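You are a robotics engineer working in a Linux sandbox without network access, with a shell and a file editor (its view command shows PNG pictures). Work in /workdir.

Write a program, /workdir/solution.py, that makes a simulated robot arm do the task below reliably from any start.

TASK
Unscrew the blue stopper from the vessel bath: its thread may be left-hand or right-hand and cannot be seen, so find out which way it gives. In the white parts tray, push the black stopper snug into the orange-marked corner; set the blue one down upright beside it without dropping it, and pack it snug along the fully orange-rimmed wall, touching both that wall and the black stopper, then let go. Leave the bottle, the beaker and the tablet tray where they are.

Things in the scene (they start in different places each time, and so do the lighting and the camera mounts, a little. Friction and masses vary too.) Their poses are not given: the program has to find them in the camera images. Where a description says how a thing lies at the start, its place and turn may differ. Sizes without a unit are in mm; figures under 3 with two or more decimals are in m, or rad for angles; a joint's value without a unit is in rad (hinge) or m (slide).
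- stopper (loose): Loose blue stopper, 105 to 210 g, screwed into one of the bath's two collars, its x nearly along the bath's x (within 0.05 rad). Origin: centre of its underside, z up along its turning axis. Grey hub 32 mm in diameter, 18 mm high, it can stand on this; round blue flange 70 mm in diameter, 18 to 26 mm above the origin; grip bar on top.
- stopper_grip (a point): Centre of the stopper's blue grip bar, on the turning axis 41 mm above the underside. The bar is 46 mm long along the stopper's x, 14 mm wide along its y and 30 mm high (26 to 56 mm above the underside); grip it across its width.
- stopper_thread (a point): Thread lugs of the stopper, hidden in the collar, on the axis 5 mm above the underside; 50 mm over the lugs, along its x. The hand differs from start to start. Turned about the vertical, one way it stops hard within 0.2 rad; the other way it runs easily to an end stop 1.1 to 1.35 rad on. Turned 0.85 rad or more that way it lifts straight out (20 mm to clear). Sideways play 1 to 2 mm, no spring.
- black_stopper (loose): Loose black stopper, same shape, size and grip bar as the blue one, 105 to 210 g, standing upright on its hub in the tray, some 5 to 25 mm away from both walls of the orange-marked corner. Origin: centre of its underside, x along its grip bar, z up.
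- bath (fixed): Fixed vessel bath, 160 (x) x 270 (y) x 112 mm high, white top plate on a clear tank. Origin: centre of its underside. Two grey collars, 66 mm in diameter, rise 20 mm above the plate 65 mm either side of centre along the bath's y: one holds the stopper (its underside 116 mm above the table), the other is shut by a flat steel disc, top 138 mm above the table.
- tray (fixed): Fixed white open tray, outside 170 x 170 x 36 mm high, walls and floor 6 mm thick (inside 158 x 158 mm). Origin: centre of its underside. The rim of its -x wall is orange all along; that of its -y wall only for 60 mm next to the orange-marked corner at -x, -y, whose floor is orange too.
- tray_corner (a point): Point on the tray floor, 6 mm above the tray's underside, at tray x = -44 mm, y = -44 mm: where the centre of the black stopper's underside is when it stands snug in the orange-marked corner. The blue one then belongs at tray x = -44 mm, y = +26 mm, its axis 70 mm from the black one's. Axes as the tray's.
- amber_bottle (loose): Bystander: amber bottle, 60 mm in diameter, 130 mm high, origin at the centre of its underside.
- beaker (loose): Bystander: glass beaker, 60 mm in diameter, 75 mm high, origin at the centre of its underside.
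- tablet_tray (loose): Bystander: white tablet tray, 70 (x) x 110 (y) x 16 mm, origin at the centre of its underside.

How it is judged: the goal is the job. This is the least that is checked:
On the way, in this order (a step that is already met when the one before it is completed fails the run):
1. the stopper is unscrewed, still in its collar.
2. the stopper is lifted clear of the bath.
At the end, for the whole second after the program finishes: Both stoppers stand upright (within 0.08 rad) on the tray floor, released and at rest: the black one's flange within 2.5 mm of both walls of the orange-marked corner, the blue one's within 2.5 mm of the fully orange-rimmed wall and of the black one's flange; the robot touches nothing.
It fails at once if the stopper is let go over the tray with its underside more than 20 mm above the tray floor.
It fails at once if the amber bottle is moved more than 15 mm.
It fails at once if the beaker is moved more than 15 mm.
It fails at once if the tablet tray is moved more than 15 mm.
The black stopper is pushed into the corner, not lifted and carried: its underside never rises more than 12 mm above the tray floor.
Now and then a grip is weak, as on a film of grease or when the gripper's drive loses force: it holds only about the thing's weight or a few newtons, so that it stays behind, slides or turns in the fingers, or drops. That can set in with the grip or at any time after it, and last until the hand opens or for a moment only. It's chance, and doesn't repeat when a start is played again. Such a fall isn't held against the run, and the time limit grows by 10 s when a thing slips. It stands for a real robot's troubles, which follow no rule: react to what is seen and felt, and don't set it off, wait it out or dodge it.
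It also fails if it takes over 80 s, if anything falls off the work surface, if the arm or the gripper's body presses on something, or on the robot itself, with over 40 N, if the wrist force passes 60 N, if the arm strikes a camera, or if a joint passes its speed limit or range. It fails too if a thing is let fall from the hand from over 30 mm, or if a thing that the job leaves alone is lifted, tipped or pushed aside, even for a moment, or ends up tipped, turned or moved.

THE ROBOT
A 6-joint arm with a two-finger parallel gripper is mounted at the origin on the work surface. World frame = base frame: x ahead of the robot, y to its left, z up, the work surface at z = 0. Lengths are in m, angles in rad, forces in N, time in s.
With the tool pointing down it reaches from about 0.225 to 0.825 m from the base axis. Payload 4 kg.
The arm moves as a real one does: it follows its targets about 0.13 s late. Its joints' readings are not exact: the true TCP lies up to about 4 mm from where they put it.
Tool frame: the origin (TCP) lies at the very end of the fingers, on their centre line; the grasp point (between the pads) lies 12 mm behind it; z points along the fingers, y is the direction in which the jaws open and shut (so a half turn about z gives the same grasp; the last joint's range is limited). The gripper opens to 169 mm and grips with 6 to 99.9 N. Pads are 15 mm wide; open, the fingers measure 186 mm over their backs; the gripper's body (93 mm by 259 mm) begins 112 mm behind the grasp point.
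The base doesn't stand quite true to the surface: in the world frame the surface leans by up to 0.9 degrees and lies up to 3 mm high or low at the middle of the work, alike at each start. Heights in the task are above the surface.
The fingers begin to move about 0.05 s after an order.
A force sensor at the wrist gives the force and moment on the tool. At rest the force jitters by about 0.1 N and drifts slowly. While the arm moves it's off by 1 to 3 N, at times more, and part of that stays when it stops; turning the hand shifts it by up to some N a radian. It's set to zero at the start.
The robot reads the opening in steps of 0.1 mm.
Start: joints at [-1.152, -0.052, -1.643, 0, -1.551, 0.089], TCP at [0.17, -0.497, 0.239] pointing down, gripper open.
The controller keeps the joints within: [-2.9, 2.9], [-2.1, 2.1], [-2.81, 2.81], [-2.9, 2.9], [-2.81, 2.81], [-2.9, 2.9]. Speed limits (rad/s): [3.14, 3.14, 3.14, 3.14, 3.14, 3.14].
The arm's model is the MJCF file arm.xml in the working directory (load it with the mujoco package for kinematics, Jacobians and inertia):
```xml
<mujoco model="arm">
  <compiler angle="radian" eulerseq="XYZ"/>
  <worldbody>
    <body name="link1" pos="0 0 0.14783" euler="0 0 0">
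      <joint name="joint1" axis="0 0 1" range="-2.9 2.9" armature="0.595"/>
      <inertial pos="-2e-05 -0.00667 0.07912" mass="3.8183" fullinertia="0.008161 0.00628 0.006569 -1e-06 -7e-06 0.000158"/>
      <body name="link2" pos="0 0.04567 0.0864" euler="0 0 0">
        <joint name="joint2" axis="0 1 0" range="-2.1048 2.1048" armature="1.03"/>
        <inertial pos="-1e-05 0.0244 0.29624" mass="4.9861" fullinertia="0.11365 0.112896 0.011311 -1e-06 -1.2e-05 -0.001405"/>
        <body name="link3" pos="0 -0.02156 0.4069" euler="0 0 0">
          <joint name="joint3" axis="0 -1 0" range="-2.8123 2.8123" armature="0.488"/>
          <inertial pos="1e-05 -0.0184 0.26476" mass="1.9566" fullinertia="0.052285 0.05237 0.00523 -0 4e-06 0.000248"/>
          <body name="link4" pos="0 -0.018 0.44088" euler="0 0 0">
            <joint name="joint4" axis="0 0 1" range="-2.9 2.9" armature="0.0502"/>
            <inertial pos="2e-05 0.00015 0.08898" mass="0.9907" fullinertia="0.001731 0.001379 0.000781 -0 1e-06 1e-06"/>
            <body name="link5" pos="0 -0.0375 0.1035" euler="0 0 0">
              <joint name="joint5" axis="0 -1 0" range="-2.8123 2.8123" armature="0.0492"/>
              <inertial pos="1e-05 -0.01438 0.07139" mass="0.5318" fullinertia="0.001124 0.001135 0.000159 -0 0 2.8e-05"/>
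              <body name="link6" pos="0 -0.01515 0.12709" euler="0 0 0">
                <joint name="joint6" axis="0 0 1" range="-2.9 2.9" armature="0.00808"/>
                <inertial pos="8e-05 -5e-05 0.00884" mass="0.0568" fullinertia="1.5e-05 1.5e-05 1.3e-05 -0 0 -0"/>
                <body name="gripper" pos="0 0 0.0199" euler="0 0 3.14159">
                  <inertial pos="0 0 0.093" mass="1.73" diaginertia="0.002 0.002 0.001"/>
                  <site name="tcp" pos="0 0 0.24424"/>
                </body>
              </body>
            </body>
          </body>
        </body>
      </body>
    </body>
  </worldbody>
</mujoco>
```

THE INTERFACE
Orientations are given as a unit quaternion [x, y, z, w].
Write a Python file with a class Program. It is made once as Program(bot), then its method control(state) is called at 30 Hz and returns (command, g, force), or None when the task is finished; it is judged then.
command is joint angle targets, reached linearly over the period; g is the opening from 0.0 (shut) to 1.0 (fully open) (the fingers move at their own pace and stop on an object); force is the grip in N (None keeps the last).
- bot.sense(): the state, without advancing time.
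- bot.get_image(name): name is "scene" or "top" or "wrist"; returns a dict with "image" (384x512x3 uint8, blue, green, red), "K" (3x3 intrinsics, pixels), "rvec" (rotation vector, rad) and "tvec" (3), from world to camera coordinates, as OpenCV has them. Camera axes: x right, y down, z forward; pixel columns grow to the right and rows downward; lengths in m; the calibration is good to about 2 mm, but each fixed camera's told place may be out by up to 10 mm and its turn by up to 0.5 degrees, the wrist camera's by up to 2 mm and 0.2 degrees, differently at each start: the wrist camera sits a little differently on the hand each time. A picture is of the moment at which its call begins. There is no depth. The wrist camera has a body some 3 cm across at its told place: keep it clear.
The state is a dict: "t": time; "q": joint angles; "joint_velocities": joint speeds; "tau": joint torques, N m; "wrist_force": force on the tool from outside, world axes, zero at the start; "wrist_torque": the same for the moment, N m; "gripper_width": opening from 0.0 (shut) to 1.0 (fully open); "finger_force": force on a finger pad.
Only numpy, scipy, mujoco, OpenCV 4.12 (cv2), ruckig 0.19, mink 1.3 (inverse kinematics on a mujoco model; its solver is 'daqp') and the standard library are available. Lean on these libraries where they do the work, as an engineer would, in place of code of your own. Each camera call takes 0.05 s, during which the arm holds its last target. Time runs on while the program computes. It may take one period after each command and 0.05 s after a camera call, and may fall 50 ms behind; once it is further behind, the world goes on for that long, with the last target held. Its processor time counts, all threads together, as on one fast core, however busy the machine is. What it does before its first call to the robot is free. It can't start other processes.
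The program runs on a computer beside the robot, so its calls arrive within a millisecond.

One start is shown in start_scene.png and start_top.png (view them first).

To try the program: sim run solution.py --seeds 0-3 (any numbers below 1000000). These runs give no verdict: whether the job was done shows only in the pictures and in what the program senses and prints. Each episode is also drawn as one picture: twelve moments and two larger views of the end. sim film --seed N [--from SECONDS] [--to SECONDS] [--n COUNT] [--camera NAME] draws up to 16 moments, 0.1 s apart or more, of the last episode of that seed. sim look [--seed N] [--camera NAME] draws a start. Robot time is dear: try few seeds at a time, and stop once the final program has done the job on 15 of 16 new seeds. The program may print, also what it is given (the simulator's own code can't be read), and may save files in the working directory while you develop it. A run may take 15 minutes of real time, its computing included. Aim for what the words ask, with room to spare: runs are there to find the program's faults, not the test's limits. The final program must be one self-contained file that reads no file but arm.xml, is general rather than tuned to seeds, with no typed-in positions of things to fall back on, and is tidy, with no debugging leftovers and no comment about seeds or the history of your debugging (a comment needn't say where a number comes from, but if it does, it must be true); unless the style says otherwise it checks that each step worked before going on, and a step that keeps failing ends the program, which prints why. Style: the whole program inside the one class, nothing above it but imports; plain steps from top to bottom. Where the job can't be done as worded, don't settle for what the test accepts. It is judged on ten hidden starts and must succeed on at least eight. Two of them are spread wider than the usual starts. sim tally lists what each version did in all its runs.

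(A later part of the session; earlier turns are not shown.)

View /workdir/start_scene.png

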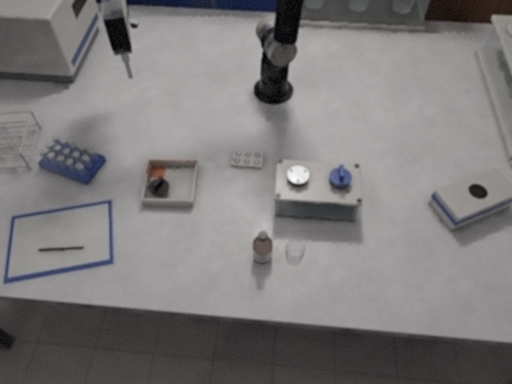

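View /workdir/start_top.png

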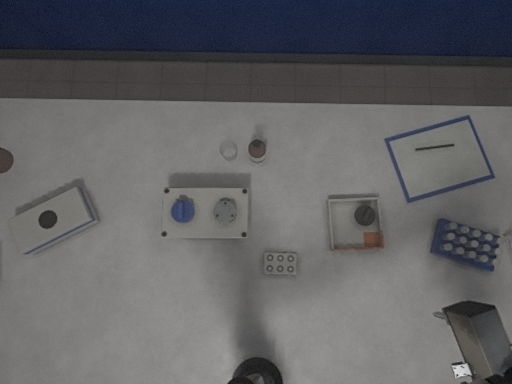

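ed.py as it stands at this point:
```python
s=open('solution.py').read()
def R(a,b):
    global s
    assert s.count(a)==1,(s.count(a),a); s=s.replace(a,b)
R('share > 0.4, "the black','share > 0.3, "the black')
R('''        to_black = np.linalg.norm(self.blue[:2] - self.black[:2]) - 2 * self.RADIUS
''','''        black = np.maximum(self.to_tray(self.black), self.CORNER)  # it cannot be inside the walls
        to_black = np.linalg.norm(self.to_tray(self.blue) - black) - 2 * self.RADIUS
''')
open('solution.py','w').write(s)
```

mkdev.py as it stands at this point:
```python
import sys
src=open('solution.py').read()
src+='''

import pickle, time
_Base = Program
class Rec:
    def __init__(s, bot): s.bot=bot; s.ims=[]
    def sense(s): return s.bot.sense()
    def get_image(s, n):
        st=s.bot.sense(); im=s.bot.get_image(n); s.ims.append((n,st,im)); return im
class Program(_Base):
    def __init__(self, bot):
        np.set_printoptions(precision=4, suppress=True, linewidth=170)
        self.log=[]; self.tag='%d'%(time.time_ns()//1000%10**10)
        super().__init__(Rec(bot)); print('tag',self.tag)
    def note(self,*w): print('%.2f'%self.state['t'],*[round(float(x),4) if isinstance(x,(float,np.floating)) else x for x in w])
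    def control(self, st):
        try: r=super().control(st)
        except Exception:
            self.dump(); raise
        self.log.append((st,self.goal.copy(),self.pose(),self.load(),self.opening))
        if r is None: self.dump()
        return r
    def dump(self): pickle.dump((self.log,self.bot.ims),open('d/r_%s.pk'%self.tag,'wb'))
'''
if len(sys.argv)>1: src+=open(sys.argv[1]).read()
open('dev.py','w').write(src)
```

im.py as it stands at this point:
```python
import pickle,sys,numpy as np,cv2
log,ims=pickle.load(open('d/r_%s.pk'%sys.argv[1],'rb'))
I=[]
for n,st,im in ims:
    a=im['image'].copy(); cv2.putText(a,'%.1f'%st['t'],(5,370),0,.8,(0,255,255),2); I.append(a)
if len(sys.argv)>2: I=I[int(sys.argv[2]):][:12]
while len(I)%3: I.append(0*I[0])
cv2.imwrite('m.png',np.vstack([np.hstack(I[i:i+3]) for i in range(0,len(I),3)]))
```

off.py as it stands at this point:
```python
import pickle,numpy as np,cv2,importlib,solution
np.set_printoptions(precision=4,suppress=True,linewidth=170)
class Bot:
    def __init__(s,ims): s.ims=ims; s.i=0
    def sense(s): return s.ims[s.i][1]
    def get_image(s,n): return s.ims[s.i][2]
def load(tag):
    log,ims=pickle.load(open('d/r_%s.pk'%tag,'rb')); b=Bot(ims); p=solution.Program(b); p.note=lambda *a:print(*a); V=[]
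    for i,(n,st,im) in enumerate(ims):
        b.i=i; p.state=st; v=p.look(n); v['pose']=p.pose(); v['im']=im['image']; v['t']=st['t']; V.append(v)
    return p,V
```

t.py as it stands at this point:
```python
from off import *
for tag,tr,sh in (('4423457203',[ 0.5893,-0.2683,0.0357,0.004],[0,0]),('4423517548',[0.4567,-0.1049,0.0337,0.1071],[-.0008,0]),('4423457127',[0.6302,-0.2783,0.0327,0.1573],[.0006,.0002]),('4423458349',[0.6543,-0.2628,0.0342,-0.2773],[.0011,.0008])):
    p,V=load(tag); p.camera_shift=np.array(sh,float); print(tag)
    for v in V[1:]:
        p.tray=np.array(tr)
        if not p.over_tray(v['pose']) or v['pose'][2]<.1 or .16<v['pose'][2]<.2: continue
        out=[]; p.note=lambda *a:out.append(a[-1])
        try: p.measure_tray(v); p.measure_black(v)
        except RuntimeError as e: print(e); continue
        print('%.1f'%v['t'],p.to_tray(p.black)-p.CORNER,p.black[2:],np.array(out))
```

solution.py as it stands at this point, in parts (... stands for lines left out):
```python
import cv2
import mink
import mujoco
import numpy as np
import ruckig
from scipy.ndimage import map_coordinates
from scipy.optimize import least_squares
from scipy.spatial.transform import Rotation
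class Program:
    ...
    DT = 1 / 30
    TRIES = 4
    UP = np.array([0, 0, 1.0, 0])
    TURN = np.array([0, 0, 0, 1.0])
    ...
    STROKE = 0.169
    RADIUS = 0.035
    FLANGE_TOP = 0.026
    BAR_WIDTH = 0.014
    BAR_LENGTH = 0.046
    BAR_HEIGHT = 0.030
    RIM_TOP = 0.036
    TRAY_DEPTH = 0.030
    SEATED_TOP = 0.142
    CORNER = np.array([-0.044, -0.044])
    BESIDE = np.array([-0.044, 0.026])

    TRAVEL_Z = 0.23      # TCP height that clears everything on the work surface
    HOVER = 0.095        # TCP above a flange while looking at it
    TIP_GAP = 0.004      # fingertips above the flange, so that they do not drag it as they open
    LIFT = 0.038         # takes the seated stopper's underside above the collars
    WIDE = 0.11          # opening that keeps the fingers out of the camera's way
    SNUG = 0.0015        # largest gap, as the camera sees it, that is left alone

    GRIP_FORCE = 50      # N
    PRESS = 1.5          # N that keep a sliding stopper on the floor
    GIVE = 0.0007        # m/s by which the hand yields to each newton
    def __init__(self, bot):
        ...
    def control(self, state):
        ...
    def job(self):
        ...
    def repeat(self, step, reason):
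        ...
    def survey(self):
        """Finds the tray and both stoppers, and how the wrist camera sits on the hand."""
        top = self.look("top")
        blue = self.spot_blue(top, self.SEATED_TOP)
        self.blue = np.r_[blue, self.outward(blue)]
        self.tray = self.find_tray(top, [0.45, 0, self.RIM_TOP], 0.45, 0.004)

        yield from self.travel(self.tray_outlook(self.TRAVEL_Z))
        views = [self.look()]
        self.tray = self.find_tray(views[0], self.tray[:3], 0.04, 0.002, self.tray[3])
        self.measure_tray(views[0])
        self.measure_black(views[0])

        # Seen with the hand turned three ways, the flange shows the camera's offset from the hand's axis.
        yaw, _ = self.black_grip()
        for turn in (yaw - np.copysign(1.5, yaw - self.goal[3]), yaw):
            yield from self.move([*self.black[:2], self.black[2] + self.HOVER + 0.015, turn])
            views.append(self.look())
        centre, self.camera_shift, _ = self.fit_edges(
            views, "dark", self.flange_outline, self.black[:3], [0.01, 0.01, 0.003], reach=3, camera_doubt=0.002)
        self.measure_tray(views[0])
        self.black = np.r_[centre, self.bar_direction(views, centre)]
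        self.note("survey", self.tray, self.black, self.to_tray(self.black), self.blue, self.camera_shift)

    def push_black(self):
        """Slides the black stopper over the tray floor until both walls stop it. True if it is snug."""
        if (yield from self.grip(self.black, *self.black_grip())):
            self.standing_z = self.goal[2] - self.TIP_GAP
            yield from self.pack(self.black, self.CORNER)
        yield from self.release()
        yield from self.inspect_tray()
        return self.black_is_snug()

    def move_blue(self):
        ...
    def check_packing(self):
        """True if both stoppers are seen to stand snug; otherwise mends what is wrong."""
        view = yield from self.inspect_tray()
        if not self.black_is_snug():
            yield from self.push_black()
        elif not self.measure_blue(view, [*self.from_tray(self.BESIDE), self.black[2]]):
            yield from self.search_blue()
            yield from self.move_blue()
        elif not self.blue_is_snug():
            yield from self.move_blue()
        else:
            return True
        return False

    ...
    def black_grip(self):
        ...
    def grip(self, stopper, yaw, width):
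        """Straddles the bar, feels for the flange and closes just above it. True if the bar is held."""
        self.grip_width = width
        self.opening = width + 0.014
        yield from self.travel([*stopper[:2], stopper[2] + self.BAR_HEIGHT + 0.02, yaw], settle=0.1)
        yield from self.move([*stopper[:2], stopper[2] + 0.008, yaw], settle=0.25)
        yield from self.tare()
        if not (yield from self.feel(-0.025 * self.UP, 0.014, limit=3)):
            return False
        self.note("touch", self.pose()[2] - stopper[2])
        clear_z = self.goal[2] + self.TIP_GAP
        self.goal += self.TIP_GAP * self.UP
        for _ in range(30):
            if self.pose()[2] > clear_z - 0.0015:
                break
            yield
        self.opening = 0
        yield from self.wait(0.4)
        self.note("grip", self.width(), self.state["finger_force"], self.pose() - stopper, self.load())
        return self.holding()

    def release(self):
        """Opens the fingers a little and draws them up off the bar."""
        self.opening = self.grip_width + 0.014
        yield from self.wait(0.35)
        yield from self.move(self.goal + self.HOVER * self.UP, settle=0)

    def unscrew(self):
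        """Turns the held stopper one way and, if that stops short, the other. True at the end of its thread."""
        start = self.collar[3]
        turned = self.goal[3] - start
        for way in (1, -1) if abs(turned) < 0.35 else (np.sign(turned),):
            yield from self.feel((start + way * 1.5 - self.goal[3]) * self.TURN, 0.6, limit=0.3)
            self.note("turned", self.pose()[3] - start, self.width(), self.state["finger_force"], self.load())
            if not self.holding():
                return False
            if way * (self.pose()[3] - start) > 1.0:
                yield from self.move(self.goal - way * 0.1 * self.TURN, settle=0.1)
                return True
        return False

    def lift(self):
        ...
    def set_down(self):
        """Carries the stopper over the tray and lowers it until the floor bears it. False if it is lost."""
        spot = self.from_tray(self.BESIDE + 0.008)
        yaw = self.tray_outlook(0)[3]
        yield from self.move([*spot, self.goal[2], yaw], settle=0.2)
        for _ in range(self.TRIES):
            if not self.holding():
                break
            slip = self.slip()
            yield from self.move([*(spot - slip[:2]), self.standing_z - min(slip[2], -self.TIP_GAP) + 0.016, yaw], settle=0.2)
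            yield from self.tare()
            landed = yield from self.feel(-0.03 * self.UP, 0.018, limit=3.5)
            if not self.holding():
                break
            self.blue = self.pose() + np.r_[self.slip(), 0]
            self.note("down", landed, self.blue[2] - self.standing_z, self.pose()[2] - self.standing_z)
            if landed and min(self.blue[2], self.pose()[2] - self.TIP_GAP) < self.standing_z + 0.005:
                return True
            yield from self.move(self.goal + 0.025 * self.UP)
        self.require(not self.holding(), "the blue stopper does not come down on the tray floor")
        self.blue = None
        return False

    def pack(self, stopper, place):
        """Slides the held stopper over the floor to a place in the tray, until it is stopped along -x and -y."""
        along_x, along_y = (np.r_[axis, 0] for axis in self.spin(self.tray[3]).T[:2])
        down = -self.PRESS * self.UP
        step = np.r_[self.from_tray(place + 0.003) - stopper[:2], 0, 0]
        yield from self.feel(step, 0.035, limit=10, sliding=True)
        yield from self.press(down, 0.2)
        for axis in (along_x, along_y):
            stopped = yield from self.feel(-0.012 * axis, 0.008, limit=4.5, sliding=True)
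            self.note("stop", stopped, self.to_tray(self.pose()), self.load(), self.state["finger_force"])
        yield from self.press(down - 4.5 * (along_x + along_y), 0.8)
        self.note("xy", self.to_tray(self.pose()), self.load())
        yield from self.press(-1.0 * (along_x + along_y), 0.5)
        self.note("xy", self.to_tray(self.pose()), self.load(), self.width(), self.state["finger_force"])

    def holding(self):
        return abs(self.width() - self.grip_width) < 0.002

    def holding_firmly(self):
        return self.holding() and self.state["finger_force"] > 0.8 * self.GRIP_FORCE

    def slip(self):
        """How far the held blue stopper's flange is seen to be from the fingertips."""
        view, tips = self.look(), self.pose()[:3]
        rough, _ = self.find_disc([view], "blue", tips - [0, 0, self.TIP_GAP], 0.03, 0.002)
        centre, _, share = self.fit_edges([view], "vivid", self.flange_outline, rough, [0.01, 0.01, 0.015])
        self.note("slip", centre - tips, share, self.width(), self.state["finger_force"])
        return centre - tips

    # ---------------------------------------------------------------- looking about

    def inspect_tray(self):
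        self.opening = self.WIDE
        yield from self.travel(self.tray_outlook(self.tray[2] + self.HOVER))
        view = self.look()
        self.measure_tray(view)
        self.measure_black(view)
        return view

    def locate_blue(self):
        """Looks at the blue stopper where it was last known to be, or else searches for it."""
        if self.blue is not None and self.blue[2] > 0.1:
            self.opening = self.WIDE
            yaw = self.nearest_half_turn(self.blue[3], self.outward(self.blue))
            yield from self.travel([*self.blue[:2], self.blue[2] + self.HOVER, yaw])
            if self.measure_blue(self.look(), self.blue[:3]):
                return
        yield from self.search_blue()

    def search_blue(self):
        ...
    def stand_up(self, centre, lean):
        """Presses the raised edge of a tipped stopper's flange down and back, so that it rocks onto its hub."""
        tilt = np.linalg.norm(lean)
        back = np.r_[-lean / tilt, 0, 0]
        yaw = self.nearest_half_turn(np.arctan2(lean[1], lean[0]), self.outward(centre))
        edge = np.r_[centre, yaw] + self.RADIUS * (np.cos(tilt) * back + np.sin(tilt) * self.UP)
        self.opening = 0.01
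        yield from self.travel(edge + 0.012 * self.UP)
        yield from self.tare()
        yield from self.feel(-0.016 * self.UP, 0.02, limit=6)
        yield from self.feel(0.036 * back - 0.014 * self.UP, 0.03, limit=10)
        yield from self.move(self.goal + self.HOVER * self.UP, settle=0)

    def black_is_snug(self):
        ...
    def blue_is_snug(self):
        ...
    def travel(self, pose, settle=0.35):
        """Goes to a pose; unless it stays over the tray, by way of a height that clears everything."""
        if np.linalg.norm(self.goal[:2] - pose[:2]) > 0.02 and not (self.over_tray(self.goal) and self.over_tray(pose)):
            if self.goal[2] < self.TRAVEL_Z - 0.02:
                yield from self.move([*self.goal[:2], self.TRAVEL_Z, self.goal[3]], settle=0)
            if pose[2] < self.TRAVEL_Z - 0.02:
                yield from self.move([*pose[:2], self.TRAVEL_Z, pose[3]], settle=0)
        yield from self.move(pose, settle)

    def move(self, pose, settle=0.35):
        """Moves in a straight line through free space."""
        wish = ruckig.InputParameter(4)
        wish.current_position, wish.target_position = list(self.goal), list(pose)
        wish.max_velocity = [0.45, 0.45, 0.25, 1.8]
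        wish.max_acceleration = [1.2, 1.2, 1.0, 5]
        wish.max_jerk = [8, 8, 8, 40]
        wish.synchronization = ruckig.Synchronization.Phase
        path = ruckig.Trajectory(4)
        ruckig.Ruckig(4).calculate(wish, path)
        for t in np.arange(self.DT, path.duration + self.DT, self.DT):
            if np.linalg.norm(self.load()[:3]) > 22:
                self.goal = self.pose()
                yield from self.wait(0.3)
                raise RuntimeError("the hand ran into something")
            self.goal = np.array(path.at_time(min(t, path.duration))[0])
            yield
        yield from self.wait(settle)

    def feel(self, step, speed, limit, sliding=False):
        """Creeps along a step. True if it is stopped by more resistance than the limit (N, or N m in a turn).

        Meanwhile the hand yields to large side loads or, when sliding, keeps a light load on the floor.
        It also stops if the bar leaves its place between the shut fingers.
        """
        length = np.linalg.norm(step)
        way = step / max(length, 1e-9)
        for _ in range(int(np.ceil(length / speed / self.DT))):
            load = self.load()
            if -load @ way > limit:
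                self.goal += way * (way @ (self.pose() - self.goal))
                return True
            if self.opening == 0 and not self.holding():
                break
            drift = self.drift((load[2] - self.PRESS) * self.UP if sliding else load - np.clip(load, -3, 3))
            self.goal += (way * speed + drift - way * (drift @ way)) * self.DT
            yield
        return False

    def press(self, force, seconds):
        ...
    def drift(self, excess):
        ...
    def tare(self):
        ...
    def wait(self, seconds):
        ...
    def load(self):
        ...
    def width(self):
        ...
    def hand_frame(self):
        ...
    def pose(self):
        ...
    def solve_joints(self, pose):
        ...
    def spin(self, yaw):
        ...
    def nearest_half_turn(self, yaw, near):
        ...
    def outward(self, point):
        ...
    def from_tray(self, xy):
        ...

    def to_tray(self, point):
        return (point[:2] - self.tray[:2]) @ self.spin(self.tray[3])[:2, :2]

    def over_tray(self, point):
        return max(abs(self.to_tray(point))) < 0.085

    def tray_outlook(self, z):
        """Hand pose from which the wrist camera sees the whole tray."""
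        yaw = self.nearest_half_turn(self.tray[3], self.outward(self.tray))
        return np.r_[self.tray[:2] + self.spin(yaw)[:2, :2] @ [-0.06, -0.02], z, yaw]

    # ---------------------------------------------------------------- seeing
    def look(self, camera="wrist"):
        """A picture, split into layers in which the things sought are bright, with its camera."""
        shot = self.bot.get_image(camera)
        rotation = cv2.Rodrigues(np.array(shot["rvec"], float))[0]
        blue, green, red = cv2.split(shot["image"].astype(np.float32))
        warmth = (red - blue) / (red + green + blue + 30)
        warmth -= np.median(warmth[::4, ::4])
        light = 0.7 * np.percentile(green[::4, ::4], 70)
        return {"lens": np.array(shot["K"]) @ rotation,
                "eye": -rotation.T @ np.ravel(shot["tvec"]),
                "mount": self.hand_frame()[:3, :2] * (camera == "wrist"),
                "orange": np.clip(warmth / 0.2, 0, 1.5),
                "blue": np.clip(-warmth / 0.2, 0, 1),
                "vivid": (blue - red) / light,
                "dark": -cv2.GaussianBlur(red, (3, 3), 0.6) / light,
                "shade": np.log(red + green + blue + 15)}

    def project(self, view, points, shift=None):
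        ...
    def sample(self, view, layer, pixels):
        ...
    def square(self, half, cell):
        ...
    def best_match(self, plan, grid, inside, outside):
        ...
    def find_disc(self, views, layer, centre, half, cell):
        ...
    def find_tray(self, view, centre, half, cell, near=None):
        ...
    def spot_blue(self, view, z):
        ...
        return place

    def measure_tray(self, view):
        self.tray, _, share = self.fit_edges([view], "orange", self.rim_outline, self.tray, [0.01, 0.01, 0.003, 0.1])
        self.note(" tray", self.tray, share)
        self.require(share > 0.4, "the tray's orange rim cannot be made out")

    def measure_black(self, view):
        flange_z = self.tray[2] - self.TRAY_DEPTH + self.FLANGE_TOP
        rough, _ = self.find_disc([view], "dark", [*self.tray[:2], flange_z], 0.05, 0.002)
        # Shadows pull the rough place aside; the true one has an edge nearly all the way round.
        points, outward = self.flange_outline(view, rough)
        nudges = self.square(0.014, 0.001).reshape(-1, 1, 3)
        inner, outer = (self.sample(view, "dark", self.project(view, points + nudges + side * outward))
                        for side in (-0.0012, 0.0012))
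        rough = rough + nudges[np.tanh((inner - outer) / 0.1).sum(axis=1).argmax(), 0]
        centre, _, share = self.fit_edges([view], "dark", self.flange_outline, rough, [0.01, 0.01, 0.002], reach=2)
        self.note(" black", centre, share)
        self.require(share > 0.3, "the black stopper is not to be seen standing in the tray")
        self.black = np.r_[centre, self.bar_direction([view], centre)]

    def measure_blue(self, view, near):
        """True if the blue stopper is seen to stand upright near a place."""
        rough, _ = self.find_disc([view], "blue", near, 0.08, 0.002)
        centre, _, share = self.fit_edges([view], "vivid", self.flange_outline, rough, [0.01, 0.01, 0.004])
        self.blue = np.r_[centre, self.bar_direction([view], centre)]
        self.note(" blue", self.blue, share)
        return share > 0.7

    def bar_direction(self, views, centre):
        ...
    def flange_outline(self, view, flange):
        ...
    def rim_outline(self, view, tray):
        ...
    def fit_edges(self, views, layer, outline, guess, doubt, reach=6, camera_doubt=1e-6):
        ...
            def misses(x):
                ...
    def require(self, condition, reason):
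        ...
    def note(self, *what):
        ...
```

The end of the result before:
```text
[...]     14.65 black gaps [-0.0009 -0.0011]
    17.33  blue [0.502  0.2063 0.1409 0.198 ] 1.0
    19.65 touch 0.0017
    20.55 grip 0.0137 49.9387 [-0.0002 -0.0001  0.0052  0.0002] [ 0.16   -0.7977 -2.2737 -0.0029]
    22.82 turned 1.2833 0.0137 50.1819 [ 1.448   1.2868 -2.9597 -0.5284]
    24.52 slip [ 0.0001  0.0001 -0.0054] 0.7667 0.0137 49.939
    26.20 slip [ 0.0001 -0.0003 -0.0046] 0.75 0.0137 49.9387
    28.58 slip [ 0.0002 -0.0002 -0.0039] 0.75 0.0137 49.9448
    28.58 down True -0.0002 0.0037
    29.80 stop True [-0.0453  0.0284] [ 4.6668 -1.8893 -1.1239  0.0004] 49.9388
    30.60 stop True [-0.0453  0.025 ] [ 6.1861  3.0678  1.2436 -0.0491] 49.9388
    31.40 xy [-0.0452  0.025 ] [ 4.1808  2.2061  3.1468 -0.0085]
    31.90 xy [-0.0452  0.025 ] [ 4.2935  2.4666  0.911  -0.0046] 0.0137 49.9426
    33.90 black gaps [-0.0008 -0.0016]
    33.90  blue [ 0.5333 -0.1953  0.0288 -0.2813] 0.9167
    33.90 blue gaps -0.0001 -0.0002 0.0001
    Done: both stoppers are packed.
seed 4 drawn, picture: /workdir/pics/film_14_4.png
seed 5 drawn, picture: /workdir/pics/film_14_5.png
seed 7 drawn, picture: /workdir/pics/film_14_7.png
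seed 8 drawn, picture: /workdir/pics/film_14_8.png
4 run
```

```bash
cd /workdir; cat > ed.py <<'E'
s=open('solution.py').read()
def R(a,b):
    global s
    assert s.count(a)==1,(s.count(a),a); s=s.replace(a,b)
R('''        self.opening = 0
        yield from self.wait(0.4)''','''        self.goal[2] = self.pose()[2]
        self.opening = 0
        yield from self.wait(0.4)''')
R("clear_z - 0.0015","clear_z - 0.001")
R('''        yield from self.feel(step, 0.035''','''        yield from self.feel(-0.005 * self.UP, 0.008, limit=self.PRESS)
        yield from self.feel(step, 0.035''')
R('''        wish.max_velocity = [0.45, 0.45, 0.25, 1.8]
''','''        nearest = np.linalg.norm(np.linspace(self.goal[:2], pose[:2], 10), axis=1).min()
        speed = min(0.45, 0.9 * nearest)  # slower near the base, for the first and last joints' sake
        wish.max_velocity = [speed, speed, 0.25, 1.4]
''')
open('solution.py','w').write(s)
E
python ed.py; cat > x_tip.py <<'E'
_Dev = Program
class Program(_Dev):
    tilt=np.zeros(3); first=True
    def solve_joints(self, pose):
        frame = np.eye(4)
        frame[:3, :3] = Rotation.from_rotvec(self.tilt).as_matrix() @ self.spin(pose[3]) @ np.diag([1, -1, -1])
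        frame[:3, 3] = pose[:3]
        self.tcp_task.set_target(mink.SE3.from_matrix(frame)); self.arm.update(self.joints)
        for _ in range(3): self.arm.integrate_inplace(mink.solve_ik(self.arm, [self.tcp_task], 1.0, "daqp", 1e-8), 1.0)
        return self.arm.q.copy()
    def black_grip(self):
        y,w=super().black_grip()
        return self.nearest_half_turn(y+np.pi/2,self.outward(self.black)), self.BAR_LENGTH
    def set_down(self):
        if not self.first: return (yield from super().set_down())
        self.first=False
        k=int(self.tray[0]*100)%3
        yield from self.move([.42,-.42,.19,[-.8,0.,-1.6][k]],0)
        for a in np.linspace(0,1,25):
            self.tilt=np.array([.707,.707,0])*-.7*(3*a*a-2*a**3); yield
        yield from self.move([.42,-.42,.05,self.goal[3]],0.2)
        yield from self.tare()
        yield from self.feel(-.03*self.UP,.02,limit=2)
        self.opening=.05; yield from self.wait(.4)
        ax=Rotation.from_rotvec(self.tilt).apply([0,0,1])
        yield from self.move(self.goal+np.r_[ax,0]*.12,0)
        for a in np.linspace(1,0,25):
            self.tilt=np.array([.707,.707,0])*-.7*(3*a*a-2*a**3); yield
        self.blue=None
        return False
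E
python mkdev.py x_tip.py; sim run dev.py --seeds 8 > o.txt; grep -vE "  bar| tray \[| black \[" o.txt
```

```text
seed 8: ran (64.19 s, 0.72 s of it while the program computed)
  peaks (forces smoothed over 0.04 s; joint_speed as a share of its limit): {'wrist_N': 9.58, 'joint_speed': 0.51}
  printed:
    tag 4590450776
    0.00 spot [0.506 0.2   0.142] 0.875
    5.10 survey [ 0.5688 -0.232   0.0344 -0.2908] [ 0.5443 -0.2275  0.0297  0.599 ] [-0.0248 -0.0027] [0.506  0.2    0.142  0.3764] [0.0011 0.0008]
    7.71 touch -0.001
    8.68 grip 0.0457 49.979 [-0.0006  0.0001  0.0023 -1.5709] [-1.1079  0.6221  1.7326  0.0027]
    10.71 stop True [-0.0449 -0.0411] [ 4.7478 -1.0684 -1.6783 -0.0085] 49.9818
    11.41 stop True [-0.0449 -0.0448] [ 6.6686  2.9896  1.9622 -0.0577] 49.9922
    12.21 xy [-0.0449 -0.0447] [ 5.7489  1.9339  1.5702 -0.0372]
    12.71 xy [-0.0449 -0.0446] [ 2.0215  1.5278  2.5514 -0.0296] 0.0458 26.8351
    15.04 black gaps [-0.0011 -0.001 ]
    17.73  blue [0.502  0.2063 0.1409 0.2154] 1.0
    20.04 touch 0.0017
    21.04 grip 0.0137 49.9151 [-0.0002 -0.0001  0.0051 -0.    ] [-0.2356  0.0315 -0.949  -0.0124]
    23.27 turned 1.2653 0.0137 50.0885 [ 0.0892  1.0244 -0.4562 -0.3254]
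    24.98 slip [ 0.0001  0.0001 -0.0053] 0.7667 0.0137 49.9152
    35.49 spot [ 0.422 -0.416  0.08 ] 0.8141
    37.96 search [ 0.422 -0.422  0.02 ] [ 0.4191 -0.4212  0.029  -0.5559  0.385 ] 0.7667
    46.48 search [ 0.437 -0.437  0.02 ] [ 0.4368 -0.4377  0.0244  0.0177 -0.11  ] 1.0
    46.5 s: move_blue is not done yet
    50.89 touch -0.0038
    51.86 grip 0.0137 49.9783 [-0.0002  0.0002 -0.0006 -0.0001] [ 0.2182 -0.4553 -1.1628 -0.0189]
    53.56 slip [-0.0001  0.0008 -0.0052] 0.75 0.0137 49.9797
    55.31 slip [-0.0009 -0.0001 -0.0041] 0.7667 0.0137 49.979
    57.62 slip [-0.0006  0.     -0.0032] 0.75 0.0137 49.9823
    57.62 down True 0.0014 0.0046
    58.77 stop True [-0.0442  0.0286] [ 4.4396 -1.0508 -1.0306  0.0025] 49.9786
    59.44 stop True [-0.0442  0.0252] [ 6.8106  2.813   0.8729 -0.0402] 49.9802
    60.24 xy [-0.0441  0.0252] [4.364  1.8248 1.6305 0.0142]
    60.74 xy [-0.0441  0.0252] [2.2881 2.2464 1.2871 0.0067] 0.0137 49.9811
    62.74 black gaps [-0.0009 -0.0017]
    62.74  blue [ 0.5332 -0.1953  0.0289 -0.2988] 0.9
    62.74 blue gaps -0.0003 -0.0002 -0.0001
    Done: both stoppers are packed.
seed 8 drawn, picture: /workdir/pics/film_15_8.png
1 run
```

```bash
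cd /workdir; sim film --seed 8 --from 38 --to 44 --n 12 --camera wrist; python im.py 4590450776 7
```

View /workdir/m.png

```text
picture: /workdir/pics/part_0_8.png
```

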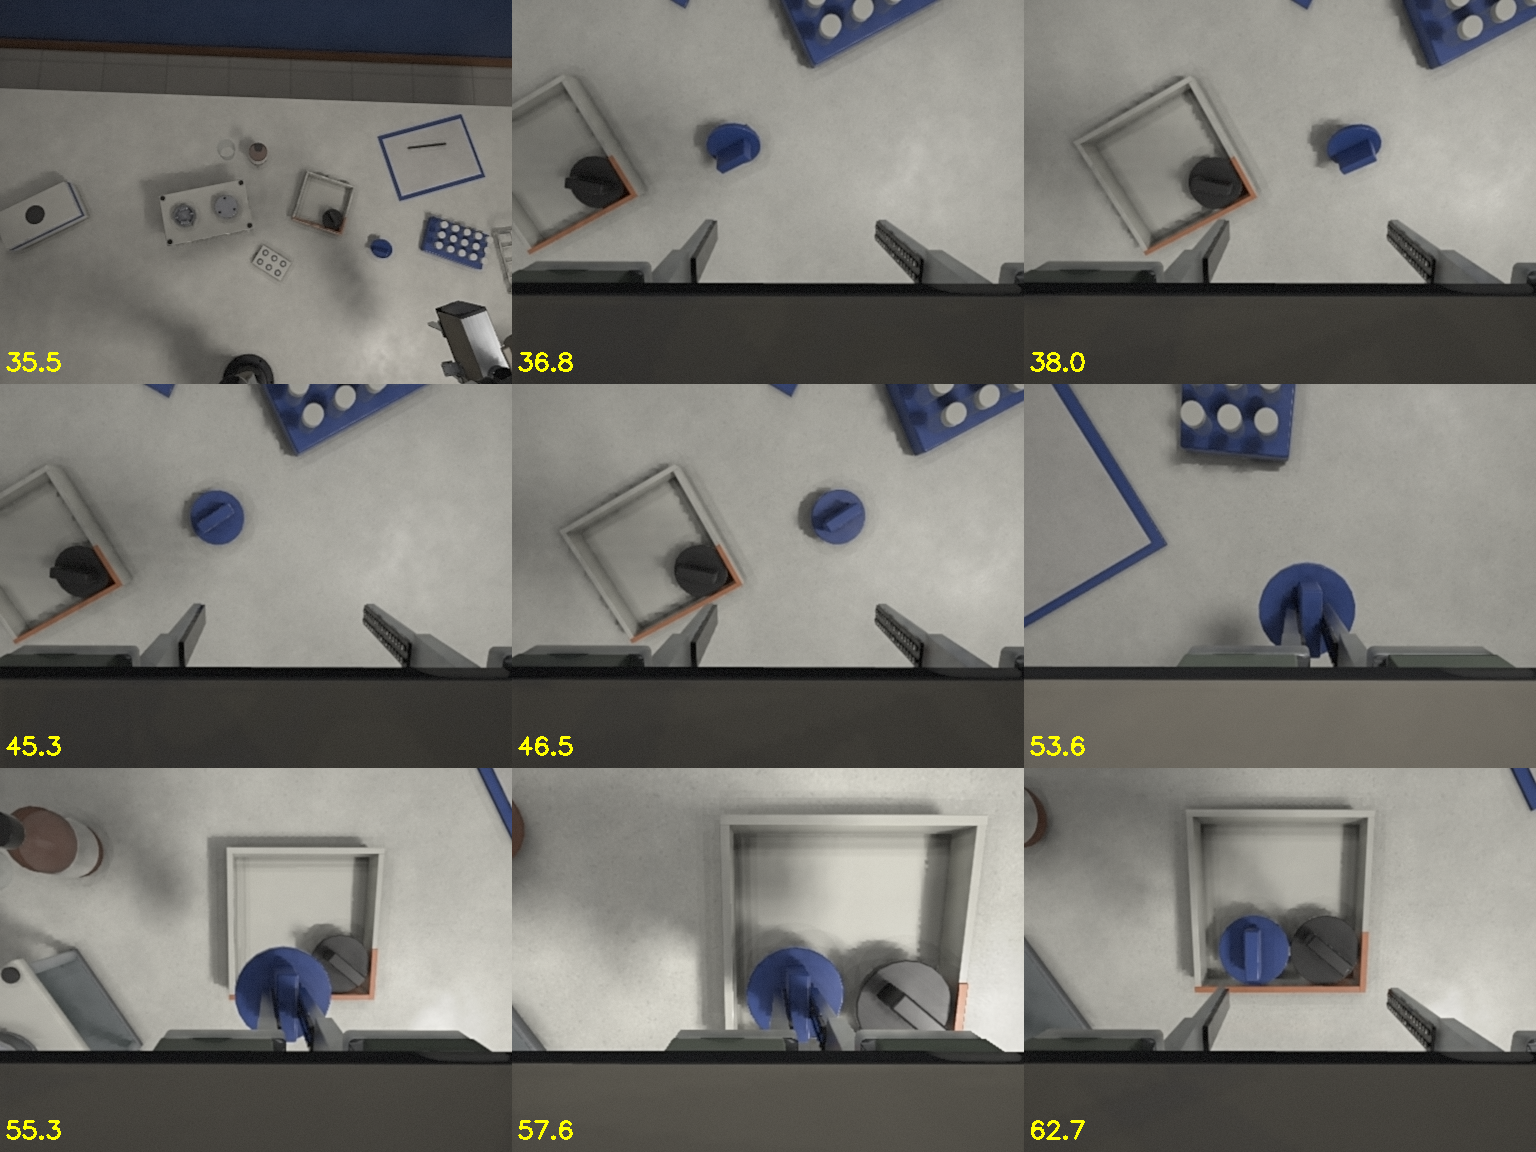

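```bash
cd /workdir; cat > ed.py <<'E'
s=open('solution.py').read()
def R(a,b,n=1):
    global s
    assert s.count(a)==n,(s.count(a),a); s=s.replace(a,b)
R("HOVER = 0.095 ","HOVER = 0.11  ")
R("self.HOVER + 0.015","self.HOVER")
R('''        yield from self.travel(self.tray_outlook(self.TRAVEL_Z))
        views = [self.look()]
        self.tray = self.find_tray(views[0], self.tray[:3], 0.04, 0.002, self.tray[3])
        self.measure_tray(views[0])
        self.measure_black(views[0])
''','''        yield from self.travel(self.tray_outlook(self.TRAVEL_Z))
        self.tray = self.find_tray(self.look(), self.tray[:3], 0.04, 0.002, self.tray[3])
        views = [(yield from self.inspect_tray(self.TRAVEL_Z))]
''')
R('''        self.measure_tray(views[0])
        self.black =''','''        self.measure_tray(views[0])
        self.black =''')
a=s.index('    def inspect_tray'); b=s.index('    def locate_blue')
s=s[:a]+'''    def inspect_tray(self, z):
        """Measures the tray and the black stopper, from other sides if glare hides them. Returns the view."""
        self.opening = self.WIDE
        for offset in ((-0.06, -0.02), (-0.07, 0.05), (0, -0.07), (0.01, 0.03)):
            yield from self.travel(self.tray_outlook(z, offset))
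            view = self.look()
            if self.measure_tray(view) and self.measure_black(view):
                return view
        raise RuntimeError("the tray and the black stopper standing in it cannot be made out")

'''+s[b:]
R("yield from self.inspect_tray()","yield from self.inspect_tray(self.tray[2] + self.HOVER)",2)
R("def tray_outlook(self, z):","def tray_outlook(self, z, offset=(-0.06, -0.02)):")
R("@ [-0.06, -0.02], z","@ offset, z")
R('''        self.tray, _, share = self.fit_edges([view], "orange", self.rim_outline, self.tray, [0.01, 0.01, 0.003, 0.1])
        self.note(" tray", self.tray, share)
        self.require(share > 0.4, "the tray's orange rim cannot be made out")
''','''        """True if the tray's rim is seen where it is thought to be."""
        tray, _, share = self.fit_edges([view], "orange", self.rim_outline, self.tray, [0.01, 0.01, 0.003, 0.1])
        self.note(" tray", tray, share)
        if share > 0.5:
            self.tray = tray
        return share > 0.5
''')
R('''    def measure_black(self, view):
''','''    def measure_black(self, view):
        """True if the black stopper is seen to stand in the tray."""
''')
R('''        self.require(share > 0.3, "the black stopper is not to be seen standing in the tray")
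        self.black = np.r_[centre, self.bar_direction([view], centre)]
''','''        self.black = np.r_[centre, self.bar_direction([view], centre)]
        return share > 0.4
''')
R('''        self.opening = 0
        yield from self.wait(0.4)
''','''        self.opening = 0
        yield from self.wait(0.4)
        if self.holding() and not self.holding_firmly():
            self.note("weak", self.state["finger_force"])
            self.opening = width + 0.014
            yield from self.wait(0.35)
            self.opening = 0
            yield from self.wait(0.4)
''')
R('''True if the bar is held."""''','''True if the bar is held.

        A grip that feels weak is taken anew.
        """''')
R('''            if not self.holding():
                break
''','''            if self.dropped():
                break
''',2)
R('self.require(not self.holding(), ','self.require(self.dropped(), ')
R('''    def holding_firmly(''','''    def dropped(self):
        return self.opening == 0 and self.width() < 0.004

    def holding_firmly(''')
R('''            if self.opening == 0 and not self.holding():
''','''            if self.dropped() or (way[3] and not self.holding()):
''')
R("It also stops if the bar leaves its place between the shut fingers.","It also stops if the bar is lost, or pries the fingers apart in a turn.")
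R('''            self.goal = np.array(path''','''            if self.dropped() and pose[2] < self.goal[2] - 0.002:
                self.goal = self.pose()
                break
            self.goal = np.array(path''')
R('''"""Moves in a straight line through free space."""''','''"""Moves in a straight line through free space. Does not follow a dropped stopper down."""''')
R('''        """Goes to a pose; unless it stays over the tray, by way of a height that clears everything."""
''','''        """Goes to a pose; unless it stays over the tray, by way of a height that clears everything."""
        if np.linalg.norm(self.goal - pose) < 1e-6:
            return
''')
R("rough, [0.01, 0.01, 0.004])","rough, [0.01, 0.01, 0.005])")
open('solution.py','w').write(s)
E
python ed.py; python mkdev.py; sim run dev.py --seeds 10-15 > o.txt; grep -vE "  bar| tray \[| xy | stop |spot" o.txt
```

```text
seed 10: ran (38.08 s, 0.13 s of it while the program computed)
  peaks (forces smoothed over 0.04 s; joint_speed as a share of its limit): {'wrist_N': 9.13, 'joint_speed': 0.61}
  printed:
    tag 4693613068
    2.63  black [ 0.6831 -0.1618  0.0296] 1.0
    6.10 survey [ 0.6724 -0.1375  0.0331  0.0126] [ 0.685  -0.1642  0.0277 -0.3924] [ 0.0123 -0.0268] [0.582  0.216  0.142  0.3554] [0.0018 0.002 ]
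    8.52 touch 0.0018
    9.52 grip 0.0137 49.7034 [-0.0005  0.      0.0051  0.0047] [-0.8105  0.0838  0.3177 -0.0113]
    16.62  black [ 0.628  -0.1822  0.0291] 0.7
    16.62 black gaps [-0.0008 -0.0007]
    19.10  blue [ 0.5763  0.2149  0.1399 -0.3237] 1.0
    21.62 touch 0.0028
    22.68 grip 0.0137 49.9579 [-0.0001  0.0001  0.0062  0.0001] [-0.2704  0.2277 -0.7798 -0.0087]
    23.08 turned 0.1656 0.0137 50.0748 [-0.0497  0.5494 -0.801  -0.4099]
    25.52 turned -1.2138 0.0137 50.2361 [ 0.3302 -0.1514 -0.1298  0.4509]
    27.22 slip [-0.0004 -0.0002 -0.0064] 0.75 0.0137 49.9572
    28.93 slip [-0.0001 -0.0004 -0.0061] 0.7667 0.0137 49.9569
    31.35 slip [ 0.0003 -0.0002 -0.005 ] 0.7667 0.0137 49.9635
    31.35 down True -0.0001 0.0049
    36.67  black [ 0.6277 -0.1823  0.0287] 0.5833
    36.67 black gaps [-0.0011 -0.0005]
    36.67  blue [ 0.6275 -0.1117  0.0289 -0.0016] 0.9167
    36.67 blue gaps -0.0004 0.0001 0.0003
    Done: both stoppers are packed.
seed 11: ran (38.74 s, 0.06 s of it while the program computed)
  peaks (forces smoothed over 0.04 s; joint_speed as a share of its limit): {'wrist_N': 7.68, 'joint_speed': 0.45}
  printed:
    tag 4693640219
    2.50  black [ 0.5948 -0.3327  0.0315] 0.9167
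    5.50 survey [ 0.6162 -0.339   0.0356 -0.0853] [ 0.5965 -0.3325  0.0303 -1.5383] [-0.0202  0.0048] [0.578  0.18   0.142  0.3019] [ 0.0017 -0.0003]
    8.18 touch -0.0025
    9.22 grip 0.0137 49.974 [-0.0002  0.0002  0.0009 -0.0002] [-0.091  -0.6104 -0.506  -0.0225]
    17.08  black [ 0.5665 -0.3809  0.0314] 0.7167
    17.08 black gaps [-0.002  -0.0015]
    19.93  blue [ 0.5863  0.1795  0.1403 -0.3662] 1.0
    22.52 touch 0.0021
    23.58 grip 0.0137 49.9785 [ 0.0001 -0.      0.0055  0.0001] [-0.1127 -0.0733 -1.3391 -0.0098]
    25.78 turned 1.2414 0.0137 50.2271 [ 0.2031  0.6229 -0.4892 -0.5054]
    27.48 slip [-0.0003 -0.0009 -0.0062] 0.7667 0.0137 49.9784
    29.33 slip [-0.0008 -0.0004 -0.0054] 0.7667 0.0137 49.979
    31.72 slip [-0.0005 -0.0002 -0.0046] 0.7333 0.0137 49.9846
    31.72 down True -0.0001 0.0045
    37.33  black [ 0.5668 -0.3808  0.0311] 0.6
    37.33 black gaps [-0.0016 -0.0019]
    37.33  blue [ 0.5734 -0.311   0.0296 -0.0432] 0.9
    37.33 blue gaps -0.001 -0.0018 -0.0015
    Done: both stoppers are packed.
seed 12: ran (39.21 s, 0.06 s of it while the program computed)
  peaks (forces smoothed over 0.04 s; joint_speed as a share of its limit): {'wrist_N': 9.59, 'joint_speed': 0.63}
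  printed:
    tag 4693633685
    2.53  black [ 0.6399 -0.1811  0.0312] 1.0
    5.97 survey [ 0.6223 -0.1887  0.0354 -0.2578] [ 0.64   -0.1823  0.0302 -0.6964] [0.0155 0.0107] [0.598  0.288  0.142  0.4488] [0.0003 0.0009]
    8.52 touch -0.001
    9.52 grip 0.0137 49.9114 [-0.0003  0.0001  0.0024  0.005 ] [-0.4305 -0.2526  0.967  -0.0172]
    17.45  black [ 0.5681 -0.2222  0.0326] 0.6833
    17.45 black gaps [-0.0003 -0.0011]
    20.17  blue [ 0.5952  0.28    0.1412 -0.2584] 1.0
    22.78 touch 0.0021
    23.92 grip 0.0137 49.9448 [-0.0001  0.      0.0054 -0.0001] [ 0.3176  0.0933 -1.9386 -0.0182]
    24.25 turned 0.1245 0.0137 50.0517 [-0.3201  0.2449 -1.7449 -0.3147]
    26.68 turned -1.2564 0.0137 50.2786 [-0.553   0.2786 -1.6089  0.5278]
    28.38 slip [-0.0002 -0.0007 -0.004 ] 0.75 0.0137 49.9458
    30.13 slip [ 0.     -0.0008 -0.0044] 0.7333 0.0137 49.9455
    32.48 slip [ 0.0003 -0.0005 -0.0021] 0.7333 0.0137 49.9493
    32.48 down True 0.0024 0.0045
    37.80  black [ 0.568  -0.2227  0.0326] 0.5667
    37.80 black gaps [-0.0007 -0.0017]
    37.80  blue [ 0.5863 -0.1544  0.0324 -0.2749] 0.9833
    37.80 blue gaps -0.0004 -0.001 -0.0002
    Done: both stoppers are packed.
seed 13: ran (38.85 s, 0.07 s of it while the program computed)
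  peaks (forces smoothed over 0.04 s; joint_speed as a share of its limit): {'wrist_N': 7.88, 'joint_speed': 0.65}
  printed:
    tag 4693626478
    2.67  black [ 0.636  -0.1316  0.0314] 0.8167
    5.83 survey [ 0.6157 -0.098   0.0356  0.1424] [ 0.6363 -0.1309  0.0305 -0.6567] [ 0.0157 -0.0355] [0.622  0.32   0.142  0.4752] [ 0.0004 -0.0009]
    8.38 touch -0.0008
    9.38 grip 0.0137 49.4354 [-0.0004  0.0001  0.0026  0.0014] [-0.8705  0.1979  0.5074  0.0164]
    16.68  black [ 0.5781 -0.1481  0.0319] 0.7167
    16.68 black gaps [-0.0006 -0.0004]
    19.33  blue [ 0.6041  0.3087  0.1414 -0.1908] 1.0
    22.48 touch 0.0022
    23.65 grip 0.0137 49.938 [ 0.0002 -0.0001  0.0054 -0.    ] [-0.1191 -0.3723 -2.0555  0.0064]
    23.98 turned 0.1221 0.0137 50.0467 [-0.2157  2.4072 -2.2699 -0.3198]
    26.42 turned -1.2608 0.0137 50.3213 [ 0.7445  0.9285 -1.8274  0.5649]
    28.12 slip [ 0.0001 -0.0002 -0.0036] 0.7167 0.0137 49.9381
    29.87 slip [-0.0002  0.     -0.0043] 0.7333 0.0137 49.9384
    32.18 slip [ 0.0001  0.0002 -0.0026] 0.7 0.0137 49.9587
    32.18 down True 0.0018 0.0044
    37.43  black [ 0.5781 -0.1486  0.0313] 0.5333
    37.43 black gaps [-0.001  -0.0009]
    37.43  blue [ 0.5682 -0.0782  0.0313  0.125 ] 0.9333
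    37.43 blue gaps -0.0006 0.0002 0.0
    Done: both stoppers are packed.
seed 14: ran (37.3 s, 0.18 s of it while the program computed)
  peaks (forces smoothed over 0.04 s; joint_speed as a share of its limit): {'wrist_N': 9.43, 'joint_speed': 0.61}
  printed:
    tag 4724052794
    2.74  black [ 0.6682 -0.1375  0.03  ] 1.0
    6.01 survey [ 0.6542 -0.1148  0.0335  0.1013] [ 0.6698 -0.138   0.0291 -0.657 ] [ 0.0131 -0.0247] [0.53   0.132  0.142  0.2441] [0.0015 0.0002]
    8.46 touch 0.0006
    9.46 grip 0.0138 48.5178 [-0.0002  0.      0.0039  0.0008] [-0.2859 -0.2202  1.1998 -0.0074]
    16.79  black [ 0.6159 -0.164   0.0289] 0.6833
    16.79 black gaps [ 0.0009 -0.0007]
    19.10  blue [0.5304 0.122  0.1403 0.2611] 1.0
    21.48 touch 0.0015
    22.48 grip 0.0137 49.9767 [-0.0001 -0.0002  0.005  -0.0001] [-0.0742 -0.7486 -0.4272  0.0037]
    22.88 turned 0.1626 0.0137 50.2708 [-0.3983 -0.02   -1.0477 -0.4989]
    25.32 turned -1.2196 0.0137 50.1223 [ 0.1526 -0.5275 -0.3267  0.3983]
    27.02 slip [ 0.     -0.0004 -0.0049] 0.75 0.0137 49.9771
    28.37 slip [ 0.0002 -0.0005 -0.0048] 0.75 0.0137 49.9767
    30.72 slip [ 0.0003 -0.0002 -0.0032] 0.7167 0.0137 49.9821
    30.72 down True 0.0016 0.0049
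    35.90  black [ 0.6159 -0.1641  0.0284] 0.6333
    35.90 black gaps [ 0.0009 -0.0007]
    35.90  blue [ 0.6088 -0.0941  0.0292  0.1084] 0.95
    35.90 blue gaps 0.001 -0.0004 0.0007
    Done: both stoppers are packed.
seed 15: ran (36.88 s)
  peaks (forces smoothed over 0.04 s; joint_speed as a share of its limit): {'wrist_N': 11.01, 'joint_speed': 0.48}
  printed:
    tag 4724230846
    2.47  black [ 0.5109 -0.1978  0.0304] 0.9833
    5.93 survey [ 0.5129 -0.1924  0.0337  0.1598] [ 0.5125 -0.2005  0.0297  0.6394] [-0.0017 -0.008 ] [0.49   0.204  0.142  0.3945] [0.001  0.0024]
    8.45 touch -0.0008
    9.42 grip 0.0137 49.9923 [-0.      0.0001  0.0026 -0.0004] [ 0.398  -0.0907 -0.069  -0.0052]
    16.02  black [ 0.4772 -0.244   0.0294] 0.6333
    16.02 black gaps [-0.0001 -0.0019]
    18.67  blue [ 0.4876  0.2003  0.1412 -0.3782] 1.0
    21.38 touch 0.0012
    22.35 grip 0.0137 49.9473 [-0.     -0.0001  0.0044  0.    ] [-0.293   0.2811 -1.4624  0.0043]
    24.58 turned 1.2628 0.0137 50.1438 [-0.4112  0.5806 -1.8361 -0.4236]
    26.28 slip [ 0.0006  0.0003 -0.0036] 0.7667 0.0137 49.9481
    27.90 slip [ 0.0007 -0.0003 -0.0038] 0.7333 0.0137 49.9478
    30.22 slip [ 0.0008 -0.0001 -0.0024] 0.7167 0.0137 49.9557
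    30.22 down True 0.002 0.0043
    35.53  black [ 0.4775 -0.244   0.0291] 0.5167
    35.53 black gaps [-0.0001 -0.0016]
    35.53  blue [ 0.4664 -0.1743  0.0299  0.1485] 0.9833
    35.53 blue gaps 0.0003 -0.0011 0.0008
    Done: both stoppers are packed.
seed 10 drawn, picture: /workdir/pics/film_21_10.png
seed 11 drawn, picture: /workdir/pics/film_21_11.png
seed 12 drawn, picture: /workdir/pics/film_21_12.png
seed 13 drawn, picture: /workdir/pics/film_21_13.png
seed 14 drawn, picture: /workdir/pics/film_21_14.png
seed 15 drawn, picture: /workdir/pics/film_21_15.png
6 run
```

```bash
cd /workdir; cat > t.py <<'E'
from off import *
I=[]
for tag,tr,sh in (('4693640219',[0.6162,-0.339,0.0356,-0.0853],[.0017,-.0003]),('4724230846',[0.5129,-0.1924,0.0337,0.1598],[.001,.0024]),('4693633685',[0.6223,-0.1887,0.0354,-0.2578],[.0003,.0009])):
    p,V=load(tag); p.camera_shift=np.array(sh); p.tray=np.array(tr); v=V[-1]
    p.measure_tray(v); p.measure_black(v)
    c=p.project(v,p.black[:3]).astype(int)-50
    raw=cv2.resize(np.clip(v['im'][c[1]:c[1]+100,c[0]:c[0]+100]*1.6,0,255).astype(np.uint8),None,fx=5,fy=5,interpolation=cv2.INTER_CUBIC); im=raw.copy()
    for pts in (p.flange_outline(v,p.black[:3])[0],p.rim_outline(v,p.tray)[0]):
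        for u in (p.project(v,pts)-c+.5)*5-.5: cv2.circle(im,(int(u[0]),int(u[1])),1,(0,255,0),-1)
    I.append(np.vstack([raw,im]))
cv2.imwrite('m.png',np.hstack(I))
E
python t.py
```

View /workdir/m.png

```text
 tray [ 0.6165 -0.3386  0.0354 -0.0856] 0.9010989010989011
 black [ 0.567  -0.3806  0.032 ] 0.6166666666666667
  bar 12.612028
 tray [ 0.5136 -0.1917  0.033   0.1642] 0.9230769230769231
 black [ 0.4775 -0.2439  0.0292] 0.4666666666666667
  bar 17.950924
 tray [ 0.6228 -0.1898  0.0361 -0.2568] 0.8351648351648352
 black [ 0.568  -0.2227  0.0322] 0.5666666666666667
  bar 13.497389
```

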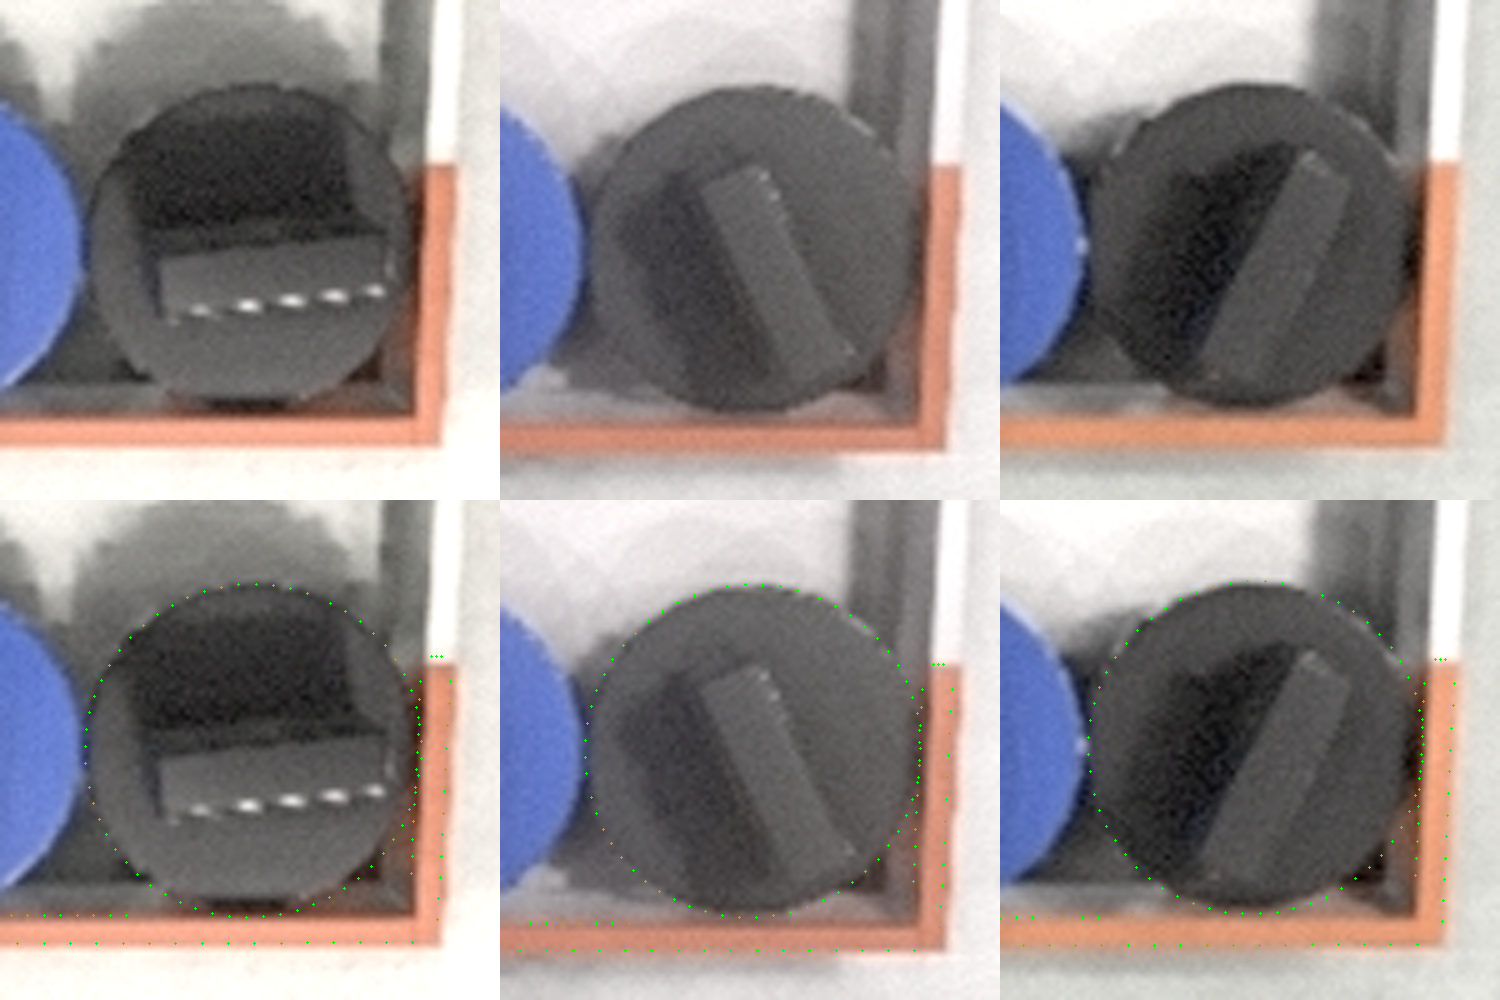

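```bash
cd /workdir; cat > ed.py <<'E'
s=open('solution.py').read()
def R(a,b,n=1):
    global s
    assert s.count(a)==n,(s.count(a),a); s=s.replace(a,b)
R('''                "vivid": (blue - red) / light,
''','''                "warm": (red - blue) / light,
                "cool": (blue - red) / light,
''')
R('"vivid"','"cool"',3)
R('[view], "orange", self.rim','[view], "warm", self.rim')
open('solution.py','w').write(s)
E
python ed.py; cat > t.py <<'E'
from off import *
import re
txt=open('o.txt').read()
for blk in txt.split('tag ')[1:]:
    tag=blk.split()[0]; g=re.findall(r'\[([^\]]*)\]',re.search(r'survey.*',blk).group(0)); g=[np.array(x.split(),float) for x in g]
    p,V=load(tag); p.camera_shift=g[-1]; print(tag)
    for v in V[1:]:
        p.tray=g[0].copy()
        if not p.over_tray(v['pose']) or not .1<v['pose'][2]<.16 or v['t']<8: continue
        out=[]; p.note=lambda *a:out.append(a[-1])
        p.measure_tray(v); p.measure_black(v); e=''
        if v is V[-1]:
            p.measure_blue(v,[*p.from_tray(p.BESIDE),p.black[2]]); e=(p.to_tray(p.blue)-p.BESIDE)*1e3
        print(' %.1f'%v['t'],(p.to_tray(p.black)-p.CORNER)*1e3,p.tray[2]-p.black[2],np.array(out),e)
E
python t.py
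```

```text
4693613068
 16.6 [-0.5092 -0.5156] 0.0038001457179475152 [ 1.      0.7    37.3438] 
 36.7 [-0.7489 -0.2992] 0.003458920085502054 [ 0.989   0.6167 44.8585 22.6418  0.9167] [-0.0473 -0.0103]
4693640219
 17.1 [-1.069  -0.7907] 0.0031117535055181743 [ 1.      0.7167 13.7151] 
 37.3 [-0.564  -0.6768] 0.003045981033193007 [  1.       0.6167  12.8318 107.4469   0.9   ] [ 0.1403 -0.1133]
4693633685
 17.4 [-0.3622 -0.627 ] 0.004037847283902718 [1.     0.6833 9.8566] 
 37.8 [-0.4868 -1.2168] 0.0038296568892740995 [ 1.      0.55   13.6768 43.0231  0.9833] [-0.242 -0.332]
4693626478
 16.7 [-0.3628 -0.6977] 0.0038888804012165296 [ 1.      0.7167 47.1288] 
 37.4 [-0.4828 -1.1302] 0.004005908145936356 [ 1.      0.5333 52.5382 31.9711  0.9333] [-0.2396 -0.0766]
4724052794
 16.8 [-0.0631 -0.1008] 0.004444514305932578 [ 1.      0.7167 13.0177] 
 35.9 [ 0.0141 -0.0684] 0.004471317739424337 [  1.       0.6167   9.8995 103.2877   0.9333] [-0.0794 -0.059 ]
4724230846
 16.0 [-0.3977 -0.4278] 0.0038861571654000976 [ 1.      0.6667 22.1433] 
 35.5 [-0.4488 -0.5028] 0.0037276513251346954 [ 1.      0.4833 18.0195 72.7157  0.9833] [-0.1312 -0.2204]
```

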